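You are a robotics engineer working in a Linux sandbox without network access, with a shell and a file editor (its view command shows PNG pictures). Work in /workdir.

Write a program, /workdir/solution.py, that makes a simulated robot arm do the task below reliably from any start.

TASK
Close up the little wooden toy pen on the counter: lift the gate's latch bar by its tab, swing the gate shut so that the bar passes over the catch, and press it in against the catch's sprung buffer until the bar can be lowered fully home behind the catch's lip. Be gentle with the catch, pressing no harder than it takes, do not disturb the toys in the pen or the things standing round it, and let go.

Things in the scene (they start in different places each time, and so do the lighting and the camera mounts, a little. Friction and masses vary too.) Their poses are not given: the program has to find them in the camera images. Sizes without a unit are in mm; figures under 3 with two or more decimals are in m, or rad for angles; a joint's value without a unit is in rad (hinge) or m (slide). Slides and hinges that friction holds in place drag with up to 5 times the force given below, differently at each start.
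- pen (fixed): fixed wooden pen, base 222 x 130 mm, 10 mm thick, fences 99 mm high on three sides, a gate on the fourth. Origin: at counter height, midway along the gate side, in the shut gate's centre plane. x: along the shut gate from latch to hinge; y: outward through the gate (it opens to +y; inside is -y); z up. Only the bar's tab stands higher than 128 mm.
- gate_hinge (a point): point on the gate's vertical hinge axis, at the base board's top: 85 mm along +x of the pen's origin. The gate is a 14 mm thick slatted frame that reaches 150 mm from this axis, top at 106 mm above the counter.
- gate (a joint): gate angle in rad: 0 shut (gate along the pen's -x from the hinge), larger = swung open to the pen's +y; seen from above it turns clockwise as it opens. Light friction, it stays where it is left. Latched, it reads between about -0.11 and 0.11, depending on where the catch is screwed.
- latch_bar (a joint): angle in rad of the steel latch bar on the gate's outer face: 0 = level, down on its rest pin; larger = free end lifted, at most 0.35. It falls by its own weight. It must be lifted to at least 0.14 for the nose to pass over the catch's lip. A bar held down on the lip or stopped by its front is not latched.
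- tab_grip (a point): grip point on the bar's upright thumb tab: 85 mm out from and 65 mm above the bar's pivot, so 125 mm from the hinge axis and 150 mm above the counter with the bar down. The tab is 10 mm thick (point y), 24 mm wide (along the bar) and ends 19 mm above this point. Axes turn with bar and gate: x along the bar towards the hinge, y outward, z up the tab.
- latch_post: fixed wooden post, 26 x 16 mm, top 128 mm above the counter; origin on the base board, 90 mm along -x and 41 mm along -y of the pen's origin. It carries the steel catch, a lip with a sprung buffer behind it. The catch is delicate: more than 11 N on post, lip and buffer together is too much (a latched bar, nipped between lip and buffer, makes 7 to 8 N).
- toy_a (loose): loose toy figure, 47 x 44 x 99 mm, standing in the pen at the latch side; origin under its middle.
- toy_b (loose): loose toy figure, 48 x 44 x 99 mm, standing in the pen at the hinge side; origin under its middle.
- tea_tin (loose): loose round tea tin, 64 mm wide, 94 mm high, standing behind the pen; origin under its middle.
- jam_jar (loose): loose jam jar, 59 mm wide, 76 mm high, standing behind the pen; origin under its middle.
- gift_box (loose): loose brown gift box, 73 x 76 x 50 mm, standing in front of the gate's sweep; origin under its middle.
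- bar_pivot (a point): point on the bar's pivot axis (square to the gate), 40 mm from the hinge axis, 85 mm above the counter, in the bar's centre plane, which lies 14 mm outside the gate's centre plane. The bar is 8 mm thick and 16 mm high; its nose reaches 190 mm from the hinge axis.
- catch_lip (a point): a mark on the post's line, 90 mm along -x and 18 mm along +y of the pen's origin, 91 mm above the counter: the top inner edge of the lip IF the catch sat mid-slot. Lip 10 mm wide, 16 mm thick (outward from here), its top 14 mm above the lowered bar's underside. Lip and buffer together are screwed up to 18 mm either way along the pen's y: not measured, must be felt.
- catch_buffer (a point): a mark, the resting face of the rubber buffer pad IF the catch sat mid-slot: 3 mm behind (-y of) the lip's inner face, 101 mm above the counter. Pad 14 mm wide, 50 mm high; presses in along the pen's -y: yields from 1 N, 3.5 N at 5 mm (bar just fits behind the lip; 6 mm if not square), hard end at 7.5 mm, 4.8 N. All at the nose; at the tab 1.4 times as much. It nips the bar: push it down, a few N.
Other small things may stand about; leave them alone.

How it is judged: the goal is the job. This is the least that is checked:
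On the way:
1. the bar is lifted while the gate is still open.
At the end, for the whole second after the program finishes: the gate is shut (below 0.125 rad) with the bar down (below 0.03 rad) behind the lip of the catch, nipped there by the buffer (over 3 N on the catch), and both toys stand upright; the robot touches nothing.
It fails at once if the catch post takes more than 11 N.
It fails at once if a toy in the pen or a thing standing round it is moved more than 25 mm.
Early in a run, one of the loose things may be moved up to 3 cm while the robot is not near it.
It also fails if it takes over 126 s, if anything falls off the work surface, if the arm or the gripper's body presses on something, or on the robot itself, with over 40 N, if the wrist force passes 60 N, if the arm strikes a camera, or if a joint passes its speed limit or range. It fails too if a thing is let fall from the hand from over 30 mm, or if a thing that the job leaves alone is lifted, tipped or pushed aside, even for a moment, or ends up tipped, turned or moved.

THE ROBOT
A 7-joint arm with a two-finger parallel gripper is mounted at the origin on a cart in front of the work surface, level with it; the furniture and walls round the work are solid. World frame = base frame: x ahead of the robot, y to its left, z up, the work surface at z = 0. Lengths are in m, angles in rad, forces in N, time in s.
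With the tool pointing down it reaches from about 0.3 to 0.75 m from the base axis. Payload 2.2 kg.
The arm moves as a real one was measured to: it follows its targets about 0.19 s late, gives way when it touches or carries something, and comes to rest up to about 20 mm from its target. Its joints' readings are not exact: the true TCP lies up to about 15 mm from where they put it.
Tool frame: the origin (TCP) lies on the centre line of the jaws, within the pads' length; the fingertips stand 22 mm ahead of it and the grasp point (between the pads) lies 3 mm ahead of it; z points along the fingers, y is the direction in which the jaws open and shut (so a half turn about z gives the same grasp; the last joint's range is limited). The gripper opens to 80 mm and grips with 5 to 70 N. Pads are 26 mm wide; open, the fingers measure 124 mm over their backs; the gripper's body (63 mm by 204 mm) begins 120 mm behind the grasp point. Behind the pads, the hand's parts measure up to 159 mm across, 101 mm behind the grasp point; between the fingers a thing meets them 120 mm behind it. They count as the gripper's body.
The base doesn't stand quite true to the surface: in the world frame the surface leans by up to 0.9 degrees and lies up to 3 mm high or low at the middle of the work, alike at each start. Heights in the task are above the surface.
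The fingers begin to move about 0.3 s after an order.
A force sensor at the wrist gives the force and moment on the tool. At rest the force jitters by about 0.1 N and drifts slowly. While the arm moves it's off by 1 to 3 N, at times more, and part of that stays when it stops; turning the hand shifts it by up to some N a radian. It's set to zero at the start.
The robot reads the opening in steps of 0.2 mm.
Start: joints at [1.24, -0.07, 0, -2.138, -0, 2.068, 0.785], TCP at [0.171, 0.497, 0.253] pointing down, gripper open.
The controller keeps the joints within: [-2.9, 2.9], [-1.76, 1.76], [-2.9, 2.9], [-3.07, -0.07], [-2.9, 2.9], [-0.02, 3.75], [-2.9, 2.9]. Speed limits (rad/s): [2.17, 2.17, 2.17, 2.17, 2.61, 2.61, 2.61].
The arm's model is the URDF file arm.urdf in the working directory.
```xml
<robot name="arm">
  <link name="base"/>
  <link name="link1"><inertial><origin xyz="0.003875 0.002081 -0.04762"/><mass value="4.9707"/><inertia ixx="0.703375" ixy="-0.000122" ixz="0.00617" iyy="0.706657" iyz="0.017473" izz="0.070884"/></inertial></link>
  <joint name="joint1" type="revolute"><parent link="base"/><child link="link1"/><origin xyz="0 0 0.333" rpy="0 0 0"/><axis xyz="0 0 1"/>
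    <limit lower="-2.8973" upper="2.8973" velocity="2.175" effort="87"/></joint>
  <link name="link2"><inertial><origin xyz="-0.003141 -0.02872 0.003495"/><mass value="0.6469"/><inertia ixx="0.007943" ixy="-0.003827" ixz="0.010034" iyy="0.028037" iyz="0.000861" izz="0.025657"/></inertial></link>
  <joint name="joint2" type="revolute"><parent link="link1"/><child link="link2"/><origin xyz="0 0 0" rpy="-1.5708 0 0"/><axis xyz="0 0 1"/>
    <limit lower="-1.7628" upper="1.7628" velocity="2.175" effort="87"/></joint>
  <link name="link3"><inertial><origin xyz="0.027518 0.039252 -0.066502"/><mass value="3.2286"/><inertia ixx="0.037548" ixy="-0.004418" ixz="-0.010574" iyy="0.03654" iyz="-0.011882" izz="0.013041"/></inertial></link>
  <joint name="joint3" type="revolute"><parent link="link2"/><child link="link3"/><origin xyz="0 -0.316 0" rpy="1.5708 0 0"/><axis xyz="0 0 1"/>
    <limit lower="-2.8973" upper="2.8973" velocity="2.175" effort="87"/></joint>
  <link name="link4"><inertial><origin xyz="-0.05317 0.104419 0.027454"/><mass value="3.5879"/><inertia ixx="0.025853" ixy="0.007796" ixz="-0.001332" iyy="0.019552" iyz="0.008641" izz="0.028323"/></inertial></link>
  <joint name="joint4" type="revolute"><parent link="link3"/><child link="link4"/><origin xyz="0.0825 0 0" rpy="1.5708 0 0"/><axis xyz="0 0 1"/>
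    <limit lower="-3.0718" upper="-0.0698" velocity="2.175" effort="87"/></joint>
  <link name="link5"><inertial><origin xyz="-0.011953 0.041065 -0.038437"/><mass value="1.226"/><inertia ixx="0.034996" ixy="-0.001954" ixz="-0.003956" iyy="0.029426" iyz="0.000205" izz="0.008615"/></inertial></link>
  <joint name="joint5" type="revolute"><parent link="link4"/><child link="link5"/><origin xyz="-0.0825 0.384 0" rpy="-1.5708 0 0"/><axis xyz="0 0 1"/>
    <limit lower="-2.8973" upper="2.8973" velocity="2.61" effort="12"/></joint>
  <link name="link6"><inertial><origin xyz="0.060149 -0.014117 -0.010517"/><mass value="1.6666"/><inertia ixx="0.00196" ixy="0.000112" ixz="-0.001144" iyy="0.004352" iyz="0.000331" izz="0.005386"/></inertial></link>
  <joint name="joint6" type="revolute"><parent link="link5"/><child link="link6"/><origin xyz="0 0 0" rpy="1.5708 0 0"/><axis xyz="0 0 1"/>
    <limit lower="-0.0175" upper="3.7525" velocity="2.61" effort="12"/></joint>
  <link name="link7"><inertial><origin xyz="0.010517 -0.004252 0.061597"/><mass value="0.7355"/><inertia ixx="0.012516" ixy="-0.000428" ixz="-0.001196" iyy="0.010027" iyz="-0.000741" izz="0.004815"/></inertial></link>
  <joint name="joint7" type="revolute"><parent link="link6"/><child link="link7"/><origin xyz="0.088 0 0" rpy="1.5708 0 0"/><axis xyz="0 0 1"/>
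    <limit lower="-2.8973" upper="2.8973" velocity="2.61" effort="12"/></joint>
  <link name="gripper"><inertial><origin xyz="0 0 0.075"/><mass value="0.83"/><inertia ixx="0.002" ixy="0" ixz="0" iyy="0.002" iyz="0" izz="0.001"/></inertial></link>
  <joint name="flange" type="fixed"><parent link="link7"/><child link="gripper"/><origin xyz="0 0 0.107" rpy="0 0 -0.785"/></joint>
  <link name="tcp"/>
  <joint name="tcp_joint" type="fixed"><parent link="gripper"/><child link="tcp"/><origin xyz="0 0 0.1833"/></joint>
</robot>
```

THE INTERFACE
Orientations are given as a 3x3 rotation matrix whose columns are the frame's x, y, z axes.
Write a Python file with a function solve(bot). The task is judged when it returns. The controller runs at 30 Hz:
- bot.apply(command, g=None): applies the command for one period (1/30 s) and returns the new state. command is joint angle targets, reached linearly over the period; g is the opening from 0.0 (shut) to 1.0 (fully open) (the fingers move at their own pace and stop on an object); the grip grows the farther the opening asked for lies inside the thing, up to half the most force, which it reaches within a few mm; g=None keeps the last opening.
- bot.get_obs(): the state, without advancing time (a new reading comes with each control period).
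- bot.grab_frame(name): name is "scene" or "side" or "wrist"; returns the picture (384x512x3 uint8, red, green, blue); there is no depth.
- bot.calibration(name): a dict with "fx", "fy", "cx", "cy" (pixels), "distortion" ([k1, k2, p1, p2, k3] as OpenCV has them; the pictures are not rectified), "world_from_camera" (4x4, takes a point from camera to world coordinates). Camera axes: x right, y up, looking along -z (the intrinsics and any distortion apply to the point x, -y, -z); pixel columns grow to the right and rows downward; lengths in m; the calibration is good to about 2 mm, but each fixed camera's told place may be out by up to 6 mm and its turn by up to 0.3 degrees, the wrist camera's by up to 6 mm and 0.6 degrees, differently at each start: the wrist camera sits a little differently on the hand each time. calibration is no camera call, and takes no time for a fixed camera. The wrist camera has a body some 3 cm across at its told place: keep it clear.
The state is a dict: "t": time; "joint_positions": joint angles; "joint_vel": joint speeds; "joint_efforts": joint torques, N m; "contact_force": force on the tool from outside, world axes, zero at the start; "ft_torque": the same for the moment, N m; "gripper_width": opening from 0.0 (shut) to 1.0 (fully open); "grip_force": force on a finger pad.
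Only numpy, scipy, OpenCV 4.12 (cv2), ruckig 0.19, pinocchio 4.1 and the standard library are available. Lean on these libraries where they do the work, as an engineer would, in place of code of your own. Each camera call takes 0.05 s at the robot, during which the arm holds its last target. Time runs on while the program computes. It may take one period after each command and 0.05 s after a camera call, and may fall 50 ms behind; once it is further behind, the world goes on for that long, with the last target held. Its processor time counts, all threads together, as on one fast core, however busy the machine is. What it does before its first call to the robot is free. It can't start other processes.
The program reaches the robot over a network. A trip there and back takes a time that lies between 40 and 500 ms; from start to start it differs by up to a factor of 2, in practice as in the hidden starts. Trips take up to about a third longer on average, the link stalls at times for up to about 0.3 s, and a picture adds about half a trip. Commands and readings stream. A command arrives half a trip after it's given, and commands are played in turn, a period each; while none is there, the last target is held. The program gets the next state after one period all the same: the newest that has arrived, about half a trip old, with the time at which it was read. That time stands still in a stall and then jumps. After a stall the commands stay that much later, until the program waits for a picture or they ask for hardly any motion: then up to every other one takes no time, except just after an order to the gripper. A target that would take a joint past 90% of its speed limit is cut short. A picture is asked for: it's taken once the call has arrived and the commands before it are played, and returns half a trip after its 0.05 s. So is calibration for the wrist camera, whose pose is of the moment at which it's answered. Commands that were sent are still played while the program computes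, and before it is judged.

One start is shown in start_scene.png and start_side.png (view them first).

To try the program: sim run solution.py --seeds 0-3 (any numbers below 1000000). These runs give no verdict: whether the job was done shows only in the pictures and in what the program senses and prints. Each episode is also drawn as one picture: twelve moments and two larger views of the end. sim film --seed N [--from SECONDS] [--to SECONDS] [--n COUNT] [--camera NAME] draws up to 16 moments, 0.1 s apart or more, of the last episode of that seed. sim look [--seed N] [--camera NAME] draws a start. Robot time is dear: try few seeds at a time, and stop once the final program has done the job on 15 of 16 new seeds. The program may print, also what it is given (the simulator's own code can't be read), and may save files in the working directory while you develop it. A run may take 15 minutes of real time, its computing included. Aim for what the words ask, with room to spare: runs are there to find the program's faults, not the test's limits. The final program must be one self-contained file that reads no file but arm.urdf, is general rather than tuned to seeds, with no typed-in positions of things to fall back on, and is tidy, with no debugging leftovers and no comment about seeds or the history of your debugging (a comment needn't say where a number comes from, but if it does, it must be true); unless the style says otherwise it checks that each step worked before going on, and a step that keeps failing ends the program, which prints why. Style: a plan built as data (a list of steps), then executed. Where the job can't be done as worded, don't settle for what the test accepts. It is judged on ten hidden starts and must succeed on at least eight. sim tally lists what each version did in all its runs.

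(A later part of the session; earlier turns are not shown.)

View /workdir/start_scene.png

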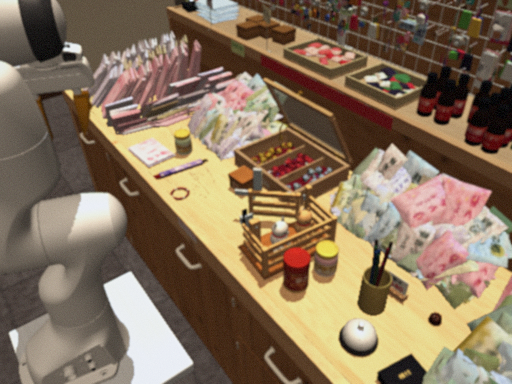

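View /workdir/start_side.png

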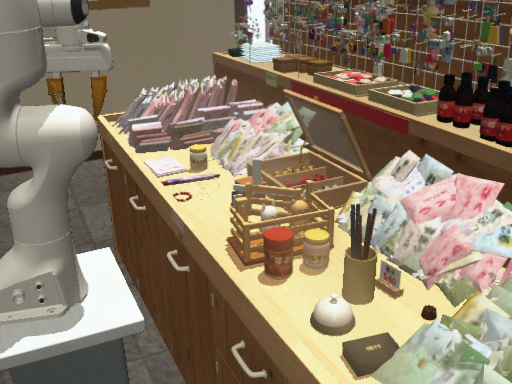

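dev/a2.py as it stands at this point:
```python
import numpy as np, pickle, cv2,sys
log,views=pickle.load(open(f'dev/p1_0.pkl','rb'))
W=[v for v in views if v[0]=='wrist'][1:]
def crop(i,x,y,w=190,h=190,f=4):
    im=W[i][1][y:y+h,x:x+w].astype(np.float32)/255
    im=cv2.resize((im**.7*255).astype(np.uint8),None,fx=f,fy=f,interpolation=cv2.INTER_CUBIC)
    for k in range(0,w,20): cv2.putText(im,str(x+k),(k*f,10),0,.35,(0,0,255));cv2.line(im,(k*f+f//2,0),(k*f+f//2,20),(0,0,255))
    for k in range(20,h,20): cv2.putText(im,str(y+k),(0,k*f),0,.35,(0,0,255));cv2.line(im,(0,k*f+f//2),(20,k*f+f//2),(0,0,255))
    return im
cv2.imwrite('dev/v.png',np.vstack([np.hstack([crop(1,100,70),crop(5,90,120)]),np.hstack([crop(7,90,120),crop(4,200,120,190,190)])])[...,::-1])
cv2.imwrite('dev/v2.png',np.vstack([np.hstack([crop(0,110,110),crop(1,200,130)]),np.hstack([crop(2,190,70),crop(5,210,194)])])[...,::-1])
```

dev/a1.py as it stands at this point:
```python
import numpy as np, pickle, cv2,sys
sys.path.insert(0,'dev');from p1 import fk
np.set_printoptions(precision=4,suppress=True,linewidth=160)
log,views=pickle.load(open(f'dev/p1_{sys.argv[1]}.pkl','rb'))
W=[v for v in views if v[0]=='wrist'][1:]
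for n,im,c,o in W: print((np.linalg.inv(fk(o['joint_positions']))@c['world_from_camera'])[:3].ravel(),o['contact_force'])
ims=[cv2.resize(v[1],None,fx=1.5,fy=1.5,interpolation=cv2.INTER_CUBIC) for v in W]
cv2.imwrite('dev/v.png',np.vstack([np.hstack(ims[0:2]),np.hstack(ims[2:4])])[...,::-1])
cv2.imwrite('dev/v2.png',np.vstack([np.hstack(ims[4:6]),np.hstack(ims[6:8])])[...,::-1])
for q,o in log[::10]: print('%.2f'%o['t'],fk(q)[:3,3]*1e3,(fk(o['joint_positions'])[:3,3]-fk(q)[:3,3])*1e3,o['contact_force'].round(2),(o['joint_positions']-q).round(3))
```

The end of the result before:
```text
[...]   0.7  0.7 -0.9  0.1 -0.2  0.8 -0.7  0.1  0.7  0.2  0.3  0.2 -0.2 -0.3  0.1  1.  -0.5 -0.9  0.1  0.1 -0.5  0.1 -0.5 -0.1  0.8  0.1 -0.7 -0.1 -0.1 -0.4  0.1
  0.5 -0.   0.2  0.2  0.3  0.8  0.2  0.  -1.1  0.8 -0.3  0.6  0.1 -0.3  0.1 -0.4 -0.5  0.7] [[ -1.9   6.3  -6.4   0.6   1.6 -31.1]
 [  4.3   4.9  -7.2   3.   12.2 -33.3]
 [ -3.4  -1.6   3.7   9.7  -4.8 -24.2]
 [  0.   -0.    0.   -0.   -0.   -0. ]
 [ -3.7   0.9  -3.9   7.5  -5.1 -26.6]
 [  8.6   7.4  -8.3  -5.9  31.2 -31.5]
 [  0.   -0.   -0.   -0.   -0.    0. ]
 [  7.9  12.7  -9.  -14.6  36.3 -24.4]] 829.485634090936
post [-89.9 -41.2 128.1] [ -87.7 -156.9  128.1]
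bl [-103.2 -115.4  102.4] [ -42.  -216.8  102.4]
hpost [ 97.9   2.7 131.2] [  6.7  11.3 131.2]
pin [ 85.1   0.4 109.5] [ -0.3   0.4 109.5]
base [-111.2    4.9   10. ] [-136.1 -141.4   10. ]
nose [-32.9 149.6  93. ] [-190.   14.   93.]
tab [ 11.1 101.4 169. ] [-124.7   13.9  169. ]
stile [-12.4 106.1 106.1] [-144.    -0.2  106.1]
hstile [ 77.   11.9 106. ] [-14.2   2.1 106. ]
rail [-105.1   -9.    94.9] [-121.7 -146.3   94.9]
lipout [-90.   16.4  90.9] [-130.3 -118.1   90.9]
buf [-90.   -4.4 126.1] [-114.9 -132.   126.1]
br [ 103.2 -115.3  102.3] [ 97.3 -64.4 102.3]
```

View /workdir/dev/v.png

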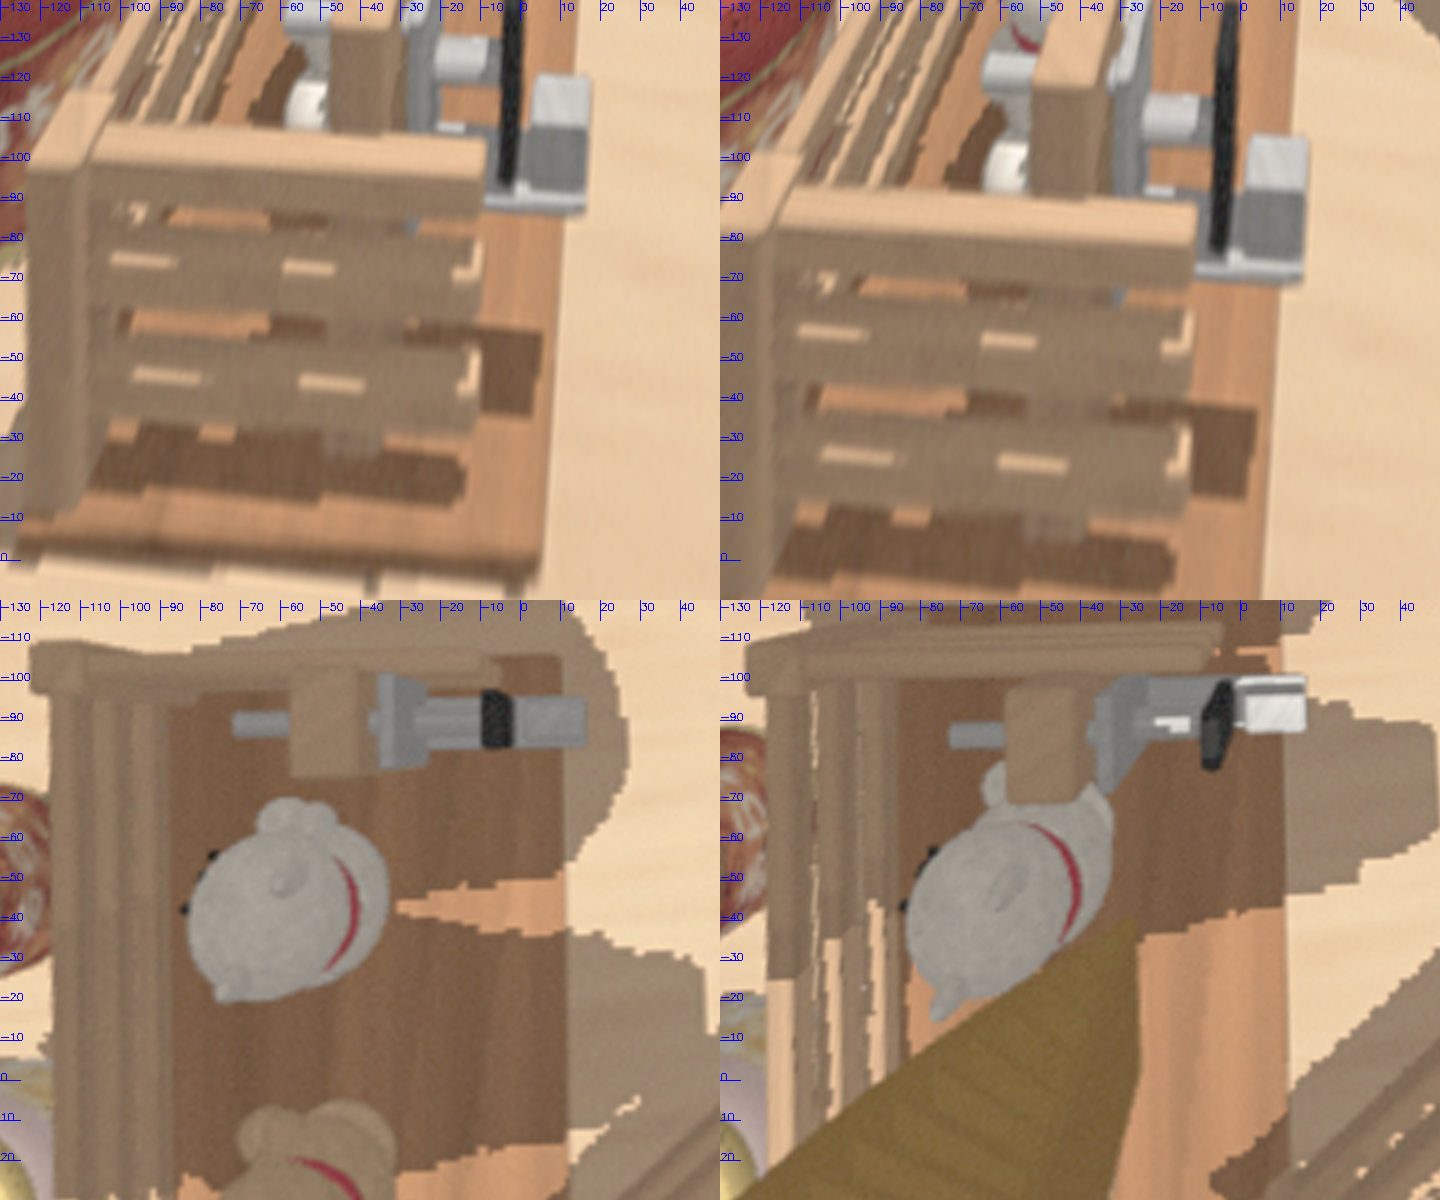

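```bash
cd /workdir; cat > dev/vis.py <<'E'
from dataclasses import dataclass, replace
import cv2
import numpy as np
from scipy.optimize import least_squares
from scipy.spatial.transform import Rotation

cv2.setNumThreads(1)
MM = 1e-3


class StepFailed(Exception):
    """A step's check did not pass; the message says why."""


def frame(shift=(0, 0, 0), turn=(0, 0, 0)):
    """4x4 transform from a translation and a rotation vector."""
    T = np.eye(4)
    T[:3, :3] = Rotation.from_rotvec(turn).as_matrix()
    T[:3, 3] = shift
    return T


def carry(T, points):
    return points @ T[:3, :3].T + T[:3, 3]


# ---------------------------------------------------------------- the pen's model

HINGE = np.array([85, 0, 0]) * MM           # in the pen's frame
PIVOT = np.array([-40, 14, 85]) * MM        # in the gate's frame
TAB_GRIP = np.array([-85, 0, 65]) * MM      # in the bar's frame
CATCH_RADIUS = 175 * MM                     # from the hinge axis
CATCH_LEVER = 135 * MM                      # from the bar's pivot

# Tint is log(red / blue), taken relative to the counter's: shadows hardly change it.
COUNTER, WOOD, BOARD, STEEL = 0.0, 0.17, 0.35, -0.45

# Boxes: body, tint, and x, y, z extents in mm in that body's frame.
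RAILS = [(31, 43), (59, 71), (87, 99)]
BOXES = [
    ("pen", BOARD, (-111, 111), (-125, 5), (0, 10)),
    ("pen", WOOD, (-109, -97), (-121, -109), (10, 103)),
    ("pen", WOOD, (97, 109), (-121, -109), (10, 103)),
    ("pen", WOOD, (-103, -77), (-49, -33), (10, 128)),
    ("pen", WOOD, (91, 105), (-7, 7), (10, 128)),
    *[("pen", WOOD, (-106.5, -99.5), (-109, -9), z) for z in RAILS],
    *[("pen", WOOD, (99.5, 106.5), (-109, -7), z) for z in RAILS],
    *[("pen", WOOD, (-97, 97), (-118.5, -111.5), z) for z in RAILS],
    ("catch", STEEL, (-95, -85), (18, 34), (73, 91)),
    ("catch", STEEL, (-96, -84), (-10, 34), (69, 73)),
    ("catch", STEEL, (-99, -81), (-12, -8), (69, 124)),
    ("buffer", STEEL, (-97, -83), (11, 15), (76, 126)),
    ("gate", WOOD, (-150, -138), (-7, 7), (16, 106)),
    ("gate", WOOD, (-20, -8), (-7, 7), (16, 106)),
    *[("gate", WOOD, (-138, -20), (-5, 5), z) for z in [(20, 32), (44, 56), (68, 80), (92, 104)]],
    ("bar", STEEL, (-150, 8), (-4, 4), (-8, 8)),
    ("bar", STEEL, (-97, -73), (-5, 5), (8, 84)),
]


@dataclass(frozen=True)
class Pen:
    """Where the pen is and how its moving parts stand."""
    pose: np.ndarray
    gate: float
    bar: float = 0.0
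    catch: float = 0.0      # the catch's shift from mid-slot, along the pen's y

    def clearance(self):
        """Gap between the bar's outer face and the lip's inner face; negative over the lip."""
        faces = [(18 * MM + r * np.sin(self.gate)) / np.cos(self.gate)
                 for r in (CATCH_RADIUS - 5 * MM, CATCH_RADIUS + 5 * MM)]
        return 18 * MM + self.catch - max(faces)

    def squeeze(self):
        """How far the bar presses the buffer in; negative while it is clear of it."""
        faces = [(10 * MM + r * np.sin(self.gate)) / np.cos(self.gate)
                 for r in (CATCH_RADIUS - 7 * MM, CATCH_RADIUS + 7 * MM)]
        return 15 * MM + self.catch - min(faces)

    def bodies(self):
        gate = self.pose @ frame(HINGE, (0, 0, -self.gate))
        return {"pen": self.pose,
                "catch": self.pose @ frame((0, self.catch, 0)),
                "buffer": self.pose @ frame((0, self.catch - max(self.squeeze(), 0), 0)),
                "gate": gate,
                "bar": gate @ frame(PIVOT, (0, self.bar, 0))}

    def nudged(self, step):
        """The pen after a step of [shift (3), turn (3), gate, bar, catch]."""
        return Pen(self.pose @ frame(step[:3], step[3:6]),
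                   self.gate + step[6], self.bar + step[7], self.catch + step[8])


def edge_samples(spacing=3 * MM):
    """Points along every box's edges: box number, point, and the normals of the two faces."""
    rows = []
    for n, (_, _, *extent) in enumerate(BOXES):
        extent = np.array(extent) * MM
        for a in range(3):
            b, c = (a + 1) % 3, (a + 2) % 3
            count = max(2, round(np.ptp(extent[a]) / spacing))
            for i, j, k in np.ndindex(2, 2, count):
                point = np.empty(3)
                point[[a, b, c]] = extent[a, 0] + np.ptp(extent[a]) * (k + 0.5) / count, extent[b, i], extent[c, j]
                rows.append((n, point, np.eye(3)[b] * (2 * i - 1), np.eye(3)[c] * (2 * j - 1)))
    return [np.array(column) for column in zip(*rows)]


EDGE_BOX, EDGE_POINT, EDGE_FACE_A, EDGE_FACE_B = edge_samples()
BOX_BODY = np.array([box[0] for box in BOXES])
BOX_TINT = np.array([box[1] for box in BOXES] + [COUNTER])


def to_world(pen, body_names, points):
    out = np.empty_like(points)
    for name, T in pen.bodies().items():
        out[body_names == name] = carry(T, points[body_names == name])
    return out


# ---------------------------------------------------------------- vision

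class View:
    """A wrist picture, undistorted, as a tint image with the camera's pose."""

    def __init__(self, picture, lens, pose):
        self.K = np.array([[lens["fx"], 0, lens["cx"]], [0, lens["fy"], lens["cy"]], [0, 0, 1]])
        self.pose = pose @ np.diag([1, -1, -1, 1])
        picture = cv2.undistort(picture, self.K, np.asarray(lens["distortion"], float))
        red, green, blue = np.log(cv2.GaussianBlur(picture.astype(np.float32), (0, 0), 0.6) + 8).transpose(2, 0, 1)
        self.yellowness = green - blue
        tint = red - blue
        woody = (tint > 0.2) & (tint < 0.75) & (red > np.log(120))
        self.tint = tint - np.median(tint[woody])
        self.yellowness -= np.median(self.yellowness[woody])
        self.fingers = self.find_fingers()
        self.tint[cv2.dilate(self.fingers, np.ones((5, 5))) > 0] = np.nan

    def find_fingers(self):
        """Mask of the yellow-brown regions that come in from the picture's lower edge."""
        mask = cv2.morphologyEx((self.yellowness > 0.23).astype(np.uint8), cv2.MORPH_OPEN, np.ones((2, 2)))
        _, labels = cv2.connectedComponents(mask)
        return (np.isin(labels, labels[-4]) & (mask > 0)).astype(np.uint8)

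    def project(self, points):
        p = ((points - self.pose[:3, 3]) @ self.pose[:3, :3]) @ self.K.T
        return p[..., :2] / np.maximum(p[..., 2:], 1e-3)

    def rays(self, pixels):
        return np.c_[pixels, np.ones(len(pixels))] @ np.linalg.inv(self.K).T @ self.pose[:3, :3].T

    def sample(self, pixels):
        return cv2.remap(self.tint, pixels.astype(np.float32), None, cv2.INTER_LINEAR, borderValue=np.nan)

    def box_seen(self, pen, pixels):
        """Number of the model's box that shows at each pixel; -1 for none."""
        rays, bodies = self.rays(pixels), pen.bodies()
        nearest, seen = np.full(len(pixels), np.inf), np.full(len(pixels), -1)
        for n, (body, _, *extent) in enumerate(BOXES):
            T = bodies[body]
            eye = (self.pose[:3, 3] - T[:3, 3]) @ T[:3, :3]
            t = (np.array(extent).T * MM - eye)[:, :, None] / (rays @ T[:3, :3] + 1e-12).T
            enter, leave = t.min(0).max(0), t.max(0).min(0)
            hit = (enter < leave) & (enter < nearest)
            nearest[hit], seen[hit] = enter[hit], n
        return seen


def search_pen(view, centre, reach, cell=3 * MM, turns=120):
    """Coarse search over place, heading and gate angle, by voting on level planes."""
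    def strip(tint, height, x, y, step=12):
        return [(tint, height, px, py) for px in np.arange(x[0], x[1] + 1, step)
                for py in np.arange(y[0], y[1] + 1, step)]

    # Tint, height and place from the hinge axis, in mm.
    pen_marks = (strip(BOARD, 10, (-150, -30), (-12, 0)) + strip(COUNTER, 10, (-160, -60), (11, 11), 8)
                 + strip(COUNTER, 10, (-205, -205), (-100, 0)) + strip(WOOD, 99, (-188, 18), (-115, -115))
                 + strip(WOOD, 99, (-188, -188), (-110, -14)) + strip(STEEL, 90, (-175, -175), (-8, 16), 2))
    gate_marks = (strip(STEEL, 93, (-186, -40), (14, 14), 4) + strip(WOOD, 104, (-146, -20), (0, 0))
                  + strip(COUNTER, 93, (-186, -160), (0, 0), 6) + strip(COUNTER, 93, (-186, -150), (28, 28), 6)
                  + strip(COUNTER, 93, (-200, -200), (10, 18), 4))
    margin, size = round(0.25 / cell), 2 * round(reach / cell) + 1
    axis = (np.arange(size + 2 * margin) - size // 2 - margin) * cell
    gx, gy = np.meshgrid(centre[0] + axis, centre[1] + axis, indexing="ij")
    likeness = {}
    for tint, height in {mark[:2] for mark in pen_marks + gate_marks}:
        seen = view.sample(view.project(np.dstack([gx, gy, np.full_like(gx, height * MM)])))
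        width = 0.2 if tint == STEEL else 0.1
        likeness[tint, height] = np.nan_to_num(np.exp(-0.5 * ((seen - tint) / width) ** 2), nan=0.3)

    def votes(marks):
        total = np.zeros((turns, size, size), np.float32)
        places = np.array([x + 1j * y for *_, x, y in marks]) * MM / cell
        for k in range(turns):
            turned = np.round(places * np.exp(2j * np.pi * k / turns)) + margin * (1 + 1j)
            for mark, i, j in zip(marks, turned.real.astype(int), turned.imag.astype(int)):
                total[k] += likeness[mark[:2]][i:i + size, j:j + size]
        return total

    pen_votes, gate_votes = votes(pen_marks), votes(gate_marks)
    openings = np.arange(turns // 3)
    best_gate = gate_votes.copy()
    for opening in openings:
        np.maximum(best_gate, np.roll(gate_votes, opening, 0), out=best_gate)
    total = pen_votes + best_gate
    k, i, j = np.unravel_index(total.argmax(), total.shape)
    hinge = frame((gx[i + margin, 0], gy[0, j + margin], 0), (0, 0, 2 * np.pi * k / turns))
    gate = 2 * np.pi * gate_votes[k - openings, i, j].argmax() / turns
    t2=total.copy();t2[:,max(0,i-8):i+8,max(0,j-8):j+8]=0;print('search',total.max()/len(pen_marks+gate_marks),t2.max()/len(pen_marks+gate_marks))
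    return Pen(hinge @ frame(-HINGE), gate)


def outline(view, pen):
    """The model's visible edge points between unlike tints, with image normals and both tints."""
    names = BOX_BODY[EDGE_BOX]
    world = to_world(pen, names, EDGE_POINT)
    face_a, face_b = (to_world(pen, names, EDGE_POINT + n) - world for n in (EDGE_FACE_A, EDGE_FACE_B))
    sight = world - view.pose[:3, 3]
    pixels = view.project(world)
    rim = np.flatnonzero(((sight * face_a).sum(1) * (sight * face_b).sum(1) < 0)
                         & np.isfinite(view.sample(pixels[None])[0]))
    world, face_a, face_b, pixels = world[rim], face_a[rim], face_b[rim], pixels[rim]
    along = view.project(world + MM * np.cross(face_a, face_b)) - pixels
    outward = view.project(world + MM * (face_a + face_b)) - pixels
    length = np.linalg.norm(along, axis=1)
    normals = along[:, ::-1] * (1, -1) / length[:, None]
    normals *= np.sign((normals * outward).sum(1))[:, None]
    inner, deeper, outer, farther = (view.box_seen(pen, pixels + d * normals) for d in (-0.3, -2, 0.3, 2))
    keep = ((inner == EDGE_BOX[rim]) & (BOX_TINT[inner] != BOX_TINT[outer]) & (length > 0.25)
            & (BOX_TINT[inner] == BOX_TINT[deeper]) & (BOX_TINT[outer] == BOX_TINT[farther]))
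    return rim[keep], pixels[keep], normals[keep], BOX_TINT[inner[keep]], BOX_TINT[outer[keep]]


def match_edges(view, pen, reach):
    """For each outline point, the nearby place where the picture steps between its two tints."""
    index, pixels, normals, inner, outer = outline(view, pen)
    offsets = np.arange(-reach - 2, reach + 2.1, 0.5)
    profile = view.sample(pixels[:, None] + offsets[:, None] * normals[:, None])
    before, after = profile[:, :-8], profile[:, 8:]
    contrast = (outer - inner)[:, None]
    steepness = (profile[:, 6:-2] - profile[:, 2:-6]) / contrast
    plausible = (np.abs(before - inner[:, None]) < 0.2) & (np.abs(after - outer[:, None]) < 0.25)
    score = np.nan_to_num(np.minimum(steepness, 1.5) * plausible) * np.exp(-0.3 * (offsets[4:-4] / reach) ** 2)
    peak = score.argmax(1)
    found = score.max(1) > 0.35
    near = np.abs(np.arange(score.shape[1]) - peak[:, None]) <= 3
    weight = np.nan_to_num(np.maximum((profile[:, 5:-3] - profile[:, 3:-5]) / contrast, 0)) * near + 1e-9
    shift = (weight * offsets[4:-4]).sum(1) / weight.sum(1)
    return index, pixels + shift[:, None] * normals, normals, np.abs(contrast[:, 0]), found


def fit_pen(view, guess, spread, reaches=(8, 5, 3, 2)):
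    """Refine a guess against the picture's edges; spread says how far each value may be out."""
    step = np.zeros(9)
    for reach in reaches:
        index, seen, normals, contrast, found = match_edges(view, guess.nudged(step * spread), reach)
        names, points = BOX_BODY[EDGE_BOX[index]], EDGE_POINT[index]
        weight = found * np.minimum(contrast / 0.4, 1)

        def misses(x):
            return ((view.project(to_world(guess.nudged(x * spread), names, points)) - seen) * normals).sum(1)

        step = least_squares(lambda x: np.r_[weight * misses(x), 0.7 * x], step,
                             loss="cauchy", f_scale=0.2 * reach, max_nfev=8).x
    good = found & (np.abs(misses(step)) < 1)
    return guess.nudged(step * spread), {name: (good[names == name].sum(), (names == name).sum()) for name in set(names)}
E
cat > dev/draw.py <<'E'
import numpy as np,cv2
def overlay(S,view,pen,pic,f=3,box=None):
    im=np.clip(np.nan_to_num(view.tint,nan=.5)*220+130,0,255).astype('u1')
    im=cv2.cvtColor(cv2.resize(im,None,fx=f,fy=f,interpolation=cv2.INTER_CUBIC),cv2.COLOR_GRAY2BGR)
    idx,px,n,a,b=S.outline(view,pen);found=S.match_edges(view,pen,2)[4]
    for p,k in zip(px,found): cv2.circle(im,tuple(np.round(((p+.5)*f-.5)*8).astype(int)),8,(0,200,0) if k else (0,0,255),-1,cv2.LINE_AA,3)
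    if box: im=im[box[1]*f:box[3]*f,box[0]*f:box[2]*f]
    return im
def desc(p):
    from scipy.spatial.transform import Rotation as R
    return f"pos {(p.pose[:3,3]*1e3).round(1)} rot {R.from_matrix(p.pose[:3,:3]).as_rotvec().round(3)} gate {p.gate:.4f} bar {p.bar:.3f} catch {p.catch*1e3:.2f} clear {p.clearance()*1e3:.2f}"
E
cat > dev/a5.py <<'E'
import sys,pickle,time;sys.path.insert(0,'dev')
import vis as S,numpy as np,cv2
from draw import *
log,views=pickle.load(open(f'dev/p1_0.pkl','rb'))
W=[v for v in views if v[0]=='wrist'][1:];ims=[];out=[]
for i,(n,im,c,o) in enumerate(W):
    v=S.View(im,c,c['world_from_camera']);t=time.process_time()
    p=S.search_pen(v,[.55,0],.25);t1=time.process_time();print(i,desc(p))
    sp=np.array([.01,.01,.01,.02,.02,.05,.05,.001,.02])
    best=max((S.fit_pen(v,S.replace(p,catch=c),sp) for c in (-.012,0,.012)),key=lambda r:r[1]['catch'][0])
    p,q=best;print('  ',desc(p),{str(k):tuple(map(int,x)) for k,x in q.items()},t1-t,time.process_time()-t1)
    ims.append(overlay(S,v,p,im,3,(100,70,380,330)));out.append((v,p))
cv2.imwrite('dev/v.png',np.vstack([np.hstack(ims[0:2]),np.hstack([ims[2],ims[4]])]))
cv2.imwrite('dev/v2.png',np.vstack([np.hstack(ims[5:7]),np.hstack([ims[7],ims[3]])]))
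E
OMP_NUM_THREADS=1 python dev/a5.py
```

View /workdir/dev/v.png

View /workdir/dev/v2.png

```text
search 0.85221267 0.6841079
0 pos [543.1  64.4   0. ] rot [ 0.     0.    -0.052] gate 0.8378 bar 0.000 catch 0.00 clear -208.81
   pos [544.2  64.4   9.6] rot [ 0.011  0.01  -0.037] gate 0.8438 bar -0.000 catch -18.46 clear -229.92 {'catch': (17, 36), 'gate': (66, 106), 'pen': (186, 362), 'buffer': (3, 4), 'bar': (85, 119)} 0.296369712 1.1640199830000002
search 0.83917475 0.6769426
1 pos [543.  69.   0.] rot [0. 0. 0.] gate 0.8901 bar 0.000 catch 0.00 clear -232.88
   pos [544.7  68.6  10.9] rot [ 0.011 -0.002 -0.031] gate 0.8316 bar -0.000 catch -18.05 clear -224.24 {'catch': (18, 35), 'gate': (56, 122), 'pen': (201, 345), 'buffer': (3, 6), 'bar': (66, 119)} 0.22620441599999985 1.0291905479999999
search 0.8011457 0.6643437
2 pos [546.5  65.9   0. ] rot [ 0.     0.    -0.105] gate 0.7854 bar 0.000 catch 0.00 clear -187.46
   pos [543.3  66.2  10.1] rot [ 0.02   0.008 -0.041] gate 0.8348 bar -0.000 catch -12.56 clear -220.09 {'catch': (8, 25), 'gate': (63, 93), 'pen': (235, 479), 'buffer': (6, 9), 'bar': (101, 116)} 0.25161829599999974 0.8541747830000004
search 0.7397293 0.70872957
3 pos [543.  66.   0.] rot [0. 0. 0.] gate 0.8901 bar 0.000 catch 0.00 clear -232.88
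   pos [546.7  66.8   8.3] rot [ 0.006  0.007 -0.051] gate 0.8332 bar -0.000 catch -24.30 clear -231.14 {'catch': (35, 46), 'gate': (39, 85), 'pen': (265, 573), 'buffer': (5, 12), 'bar': (89, 129)} 0.2533318849999997 0.8646145650000001
search 0.80792433 0.66196823
4 pos [543.1  67.4   0. ] rot [ 0.     0.    -0.052] gate 0.8378 bar 0.000 catch 0.00 clear -208.81
   pos [545.9  67.9  10.9] rot [ 0.013  0.006 -0.04 ] gate 0.8359 bar -0.000 catch -18.59 clear -226.61 {'catch': (21, 58), 'gate': (49, 81), 'pen': (187, 399), 'buffer': (29, 29), 'bar': (106, 123)} 0.252348735 1.0383544910000007
search 0.6948779 0.6006901
5 pos [546.  72.   0.] rot [0. 0. 0.] gate 0.8901 bar 0.000 catch 0.00 clear -232.88
   pos [544.2  72.4  10.3] rot [ 0.011 -0.015 -0.025] gate 0.8377 bar -0.000 catch -17.74 clear -226.53 {'catch': (28, 56), 'gate': (40, 98), 'pen': (212, 446), 'buffer': (12, 14), 'bar': (43, 72)} 0.24090009500000065 0.9081140909999998
search 0.638178 0.5777956
6 pos [546.1  70.4   0. ] rot [ 0.     0.    -0.052] gate 0.8378 bar 0.000 catch 0.00 clear -208.81
   pos [544.5  72.2  11.7] rot [ 0.018 -0.016 -0.03 ] gate 0.8283 bar 0.000 catch -17.25 clear -222.00 {'catch': (30, 59), 'gate': (12, 59), 'pen': (195, 372), 'buffer': (12, 16), 'bar': (18, 44)} 0.29612599199999856 0.7944943780000013
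search 0.60610884 0.6010138
7 pos [849.8 101.3   0. ] rot [-0.    -0.    -2.827] gate 0.5236 bar 0.000 catch 0.00 clear -106.71
   pos [851.1  96.5  -7.3] rot [-0.1    0.094 -2.933] gate 0.3789 bar 0.000 catch 12.37 clear -60.66 {'catch': (4, 55), 'gate': (12, 36), 'pen': (101, 674), 'buffer': (0, 13), 'bar': (12, 29)} 0.2639160769999993 1.137995976000001
```

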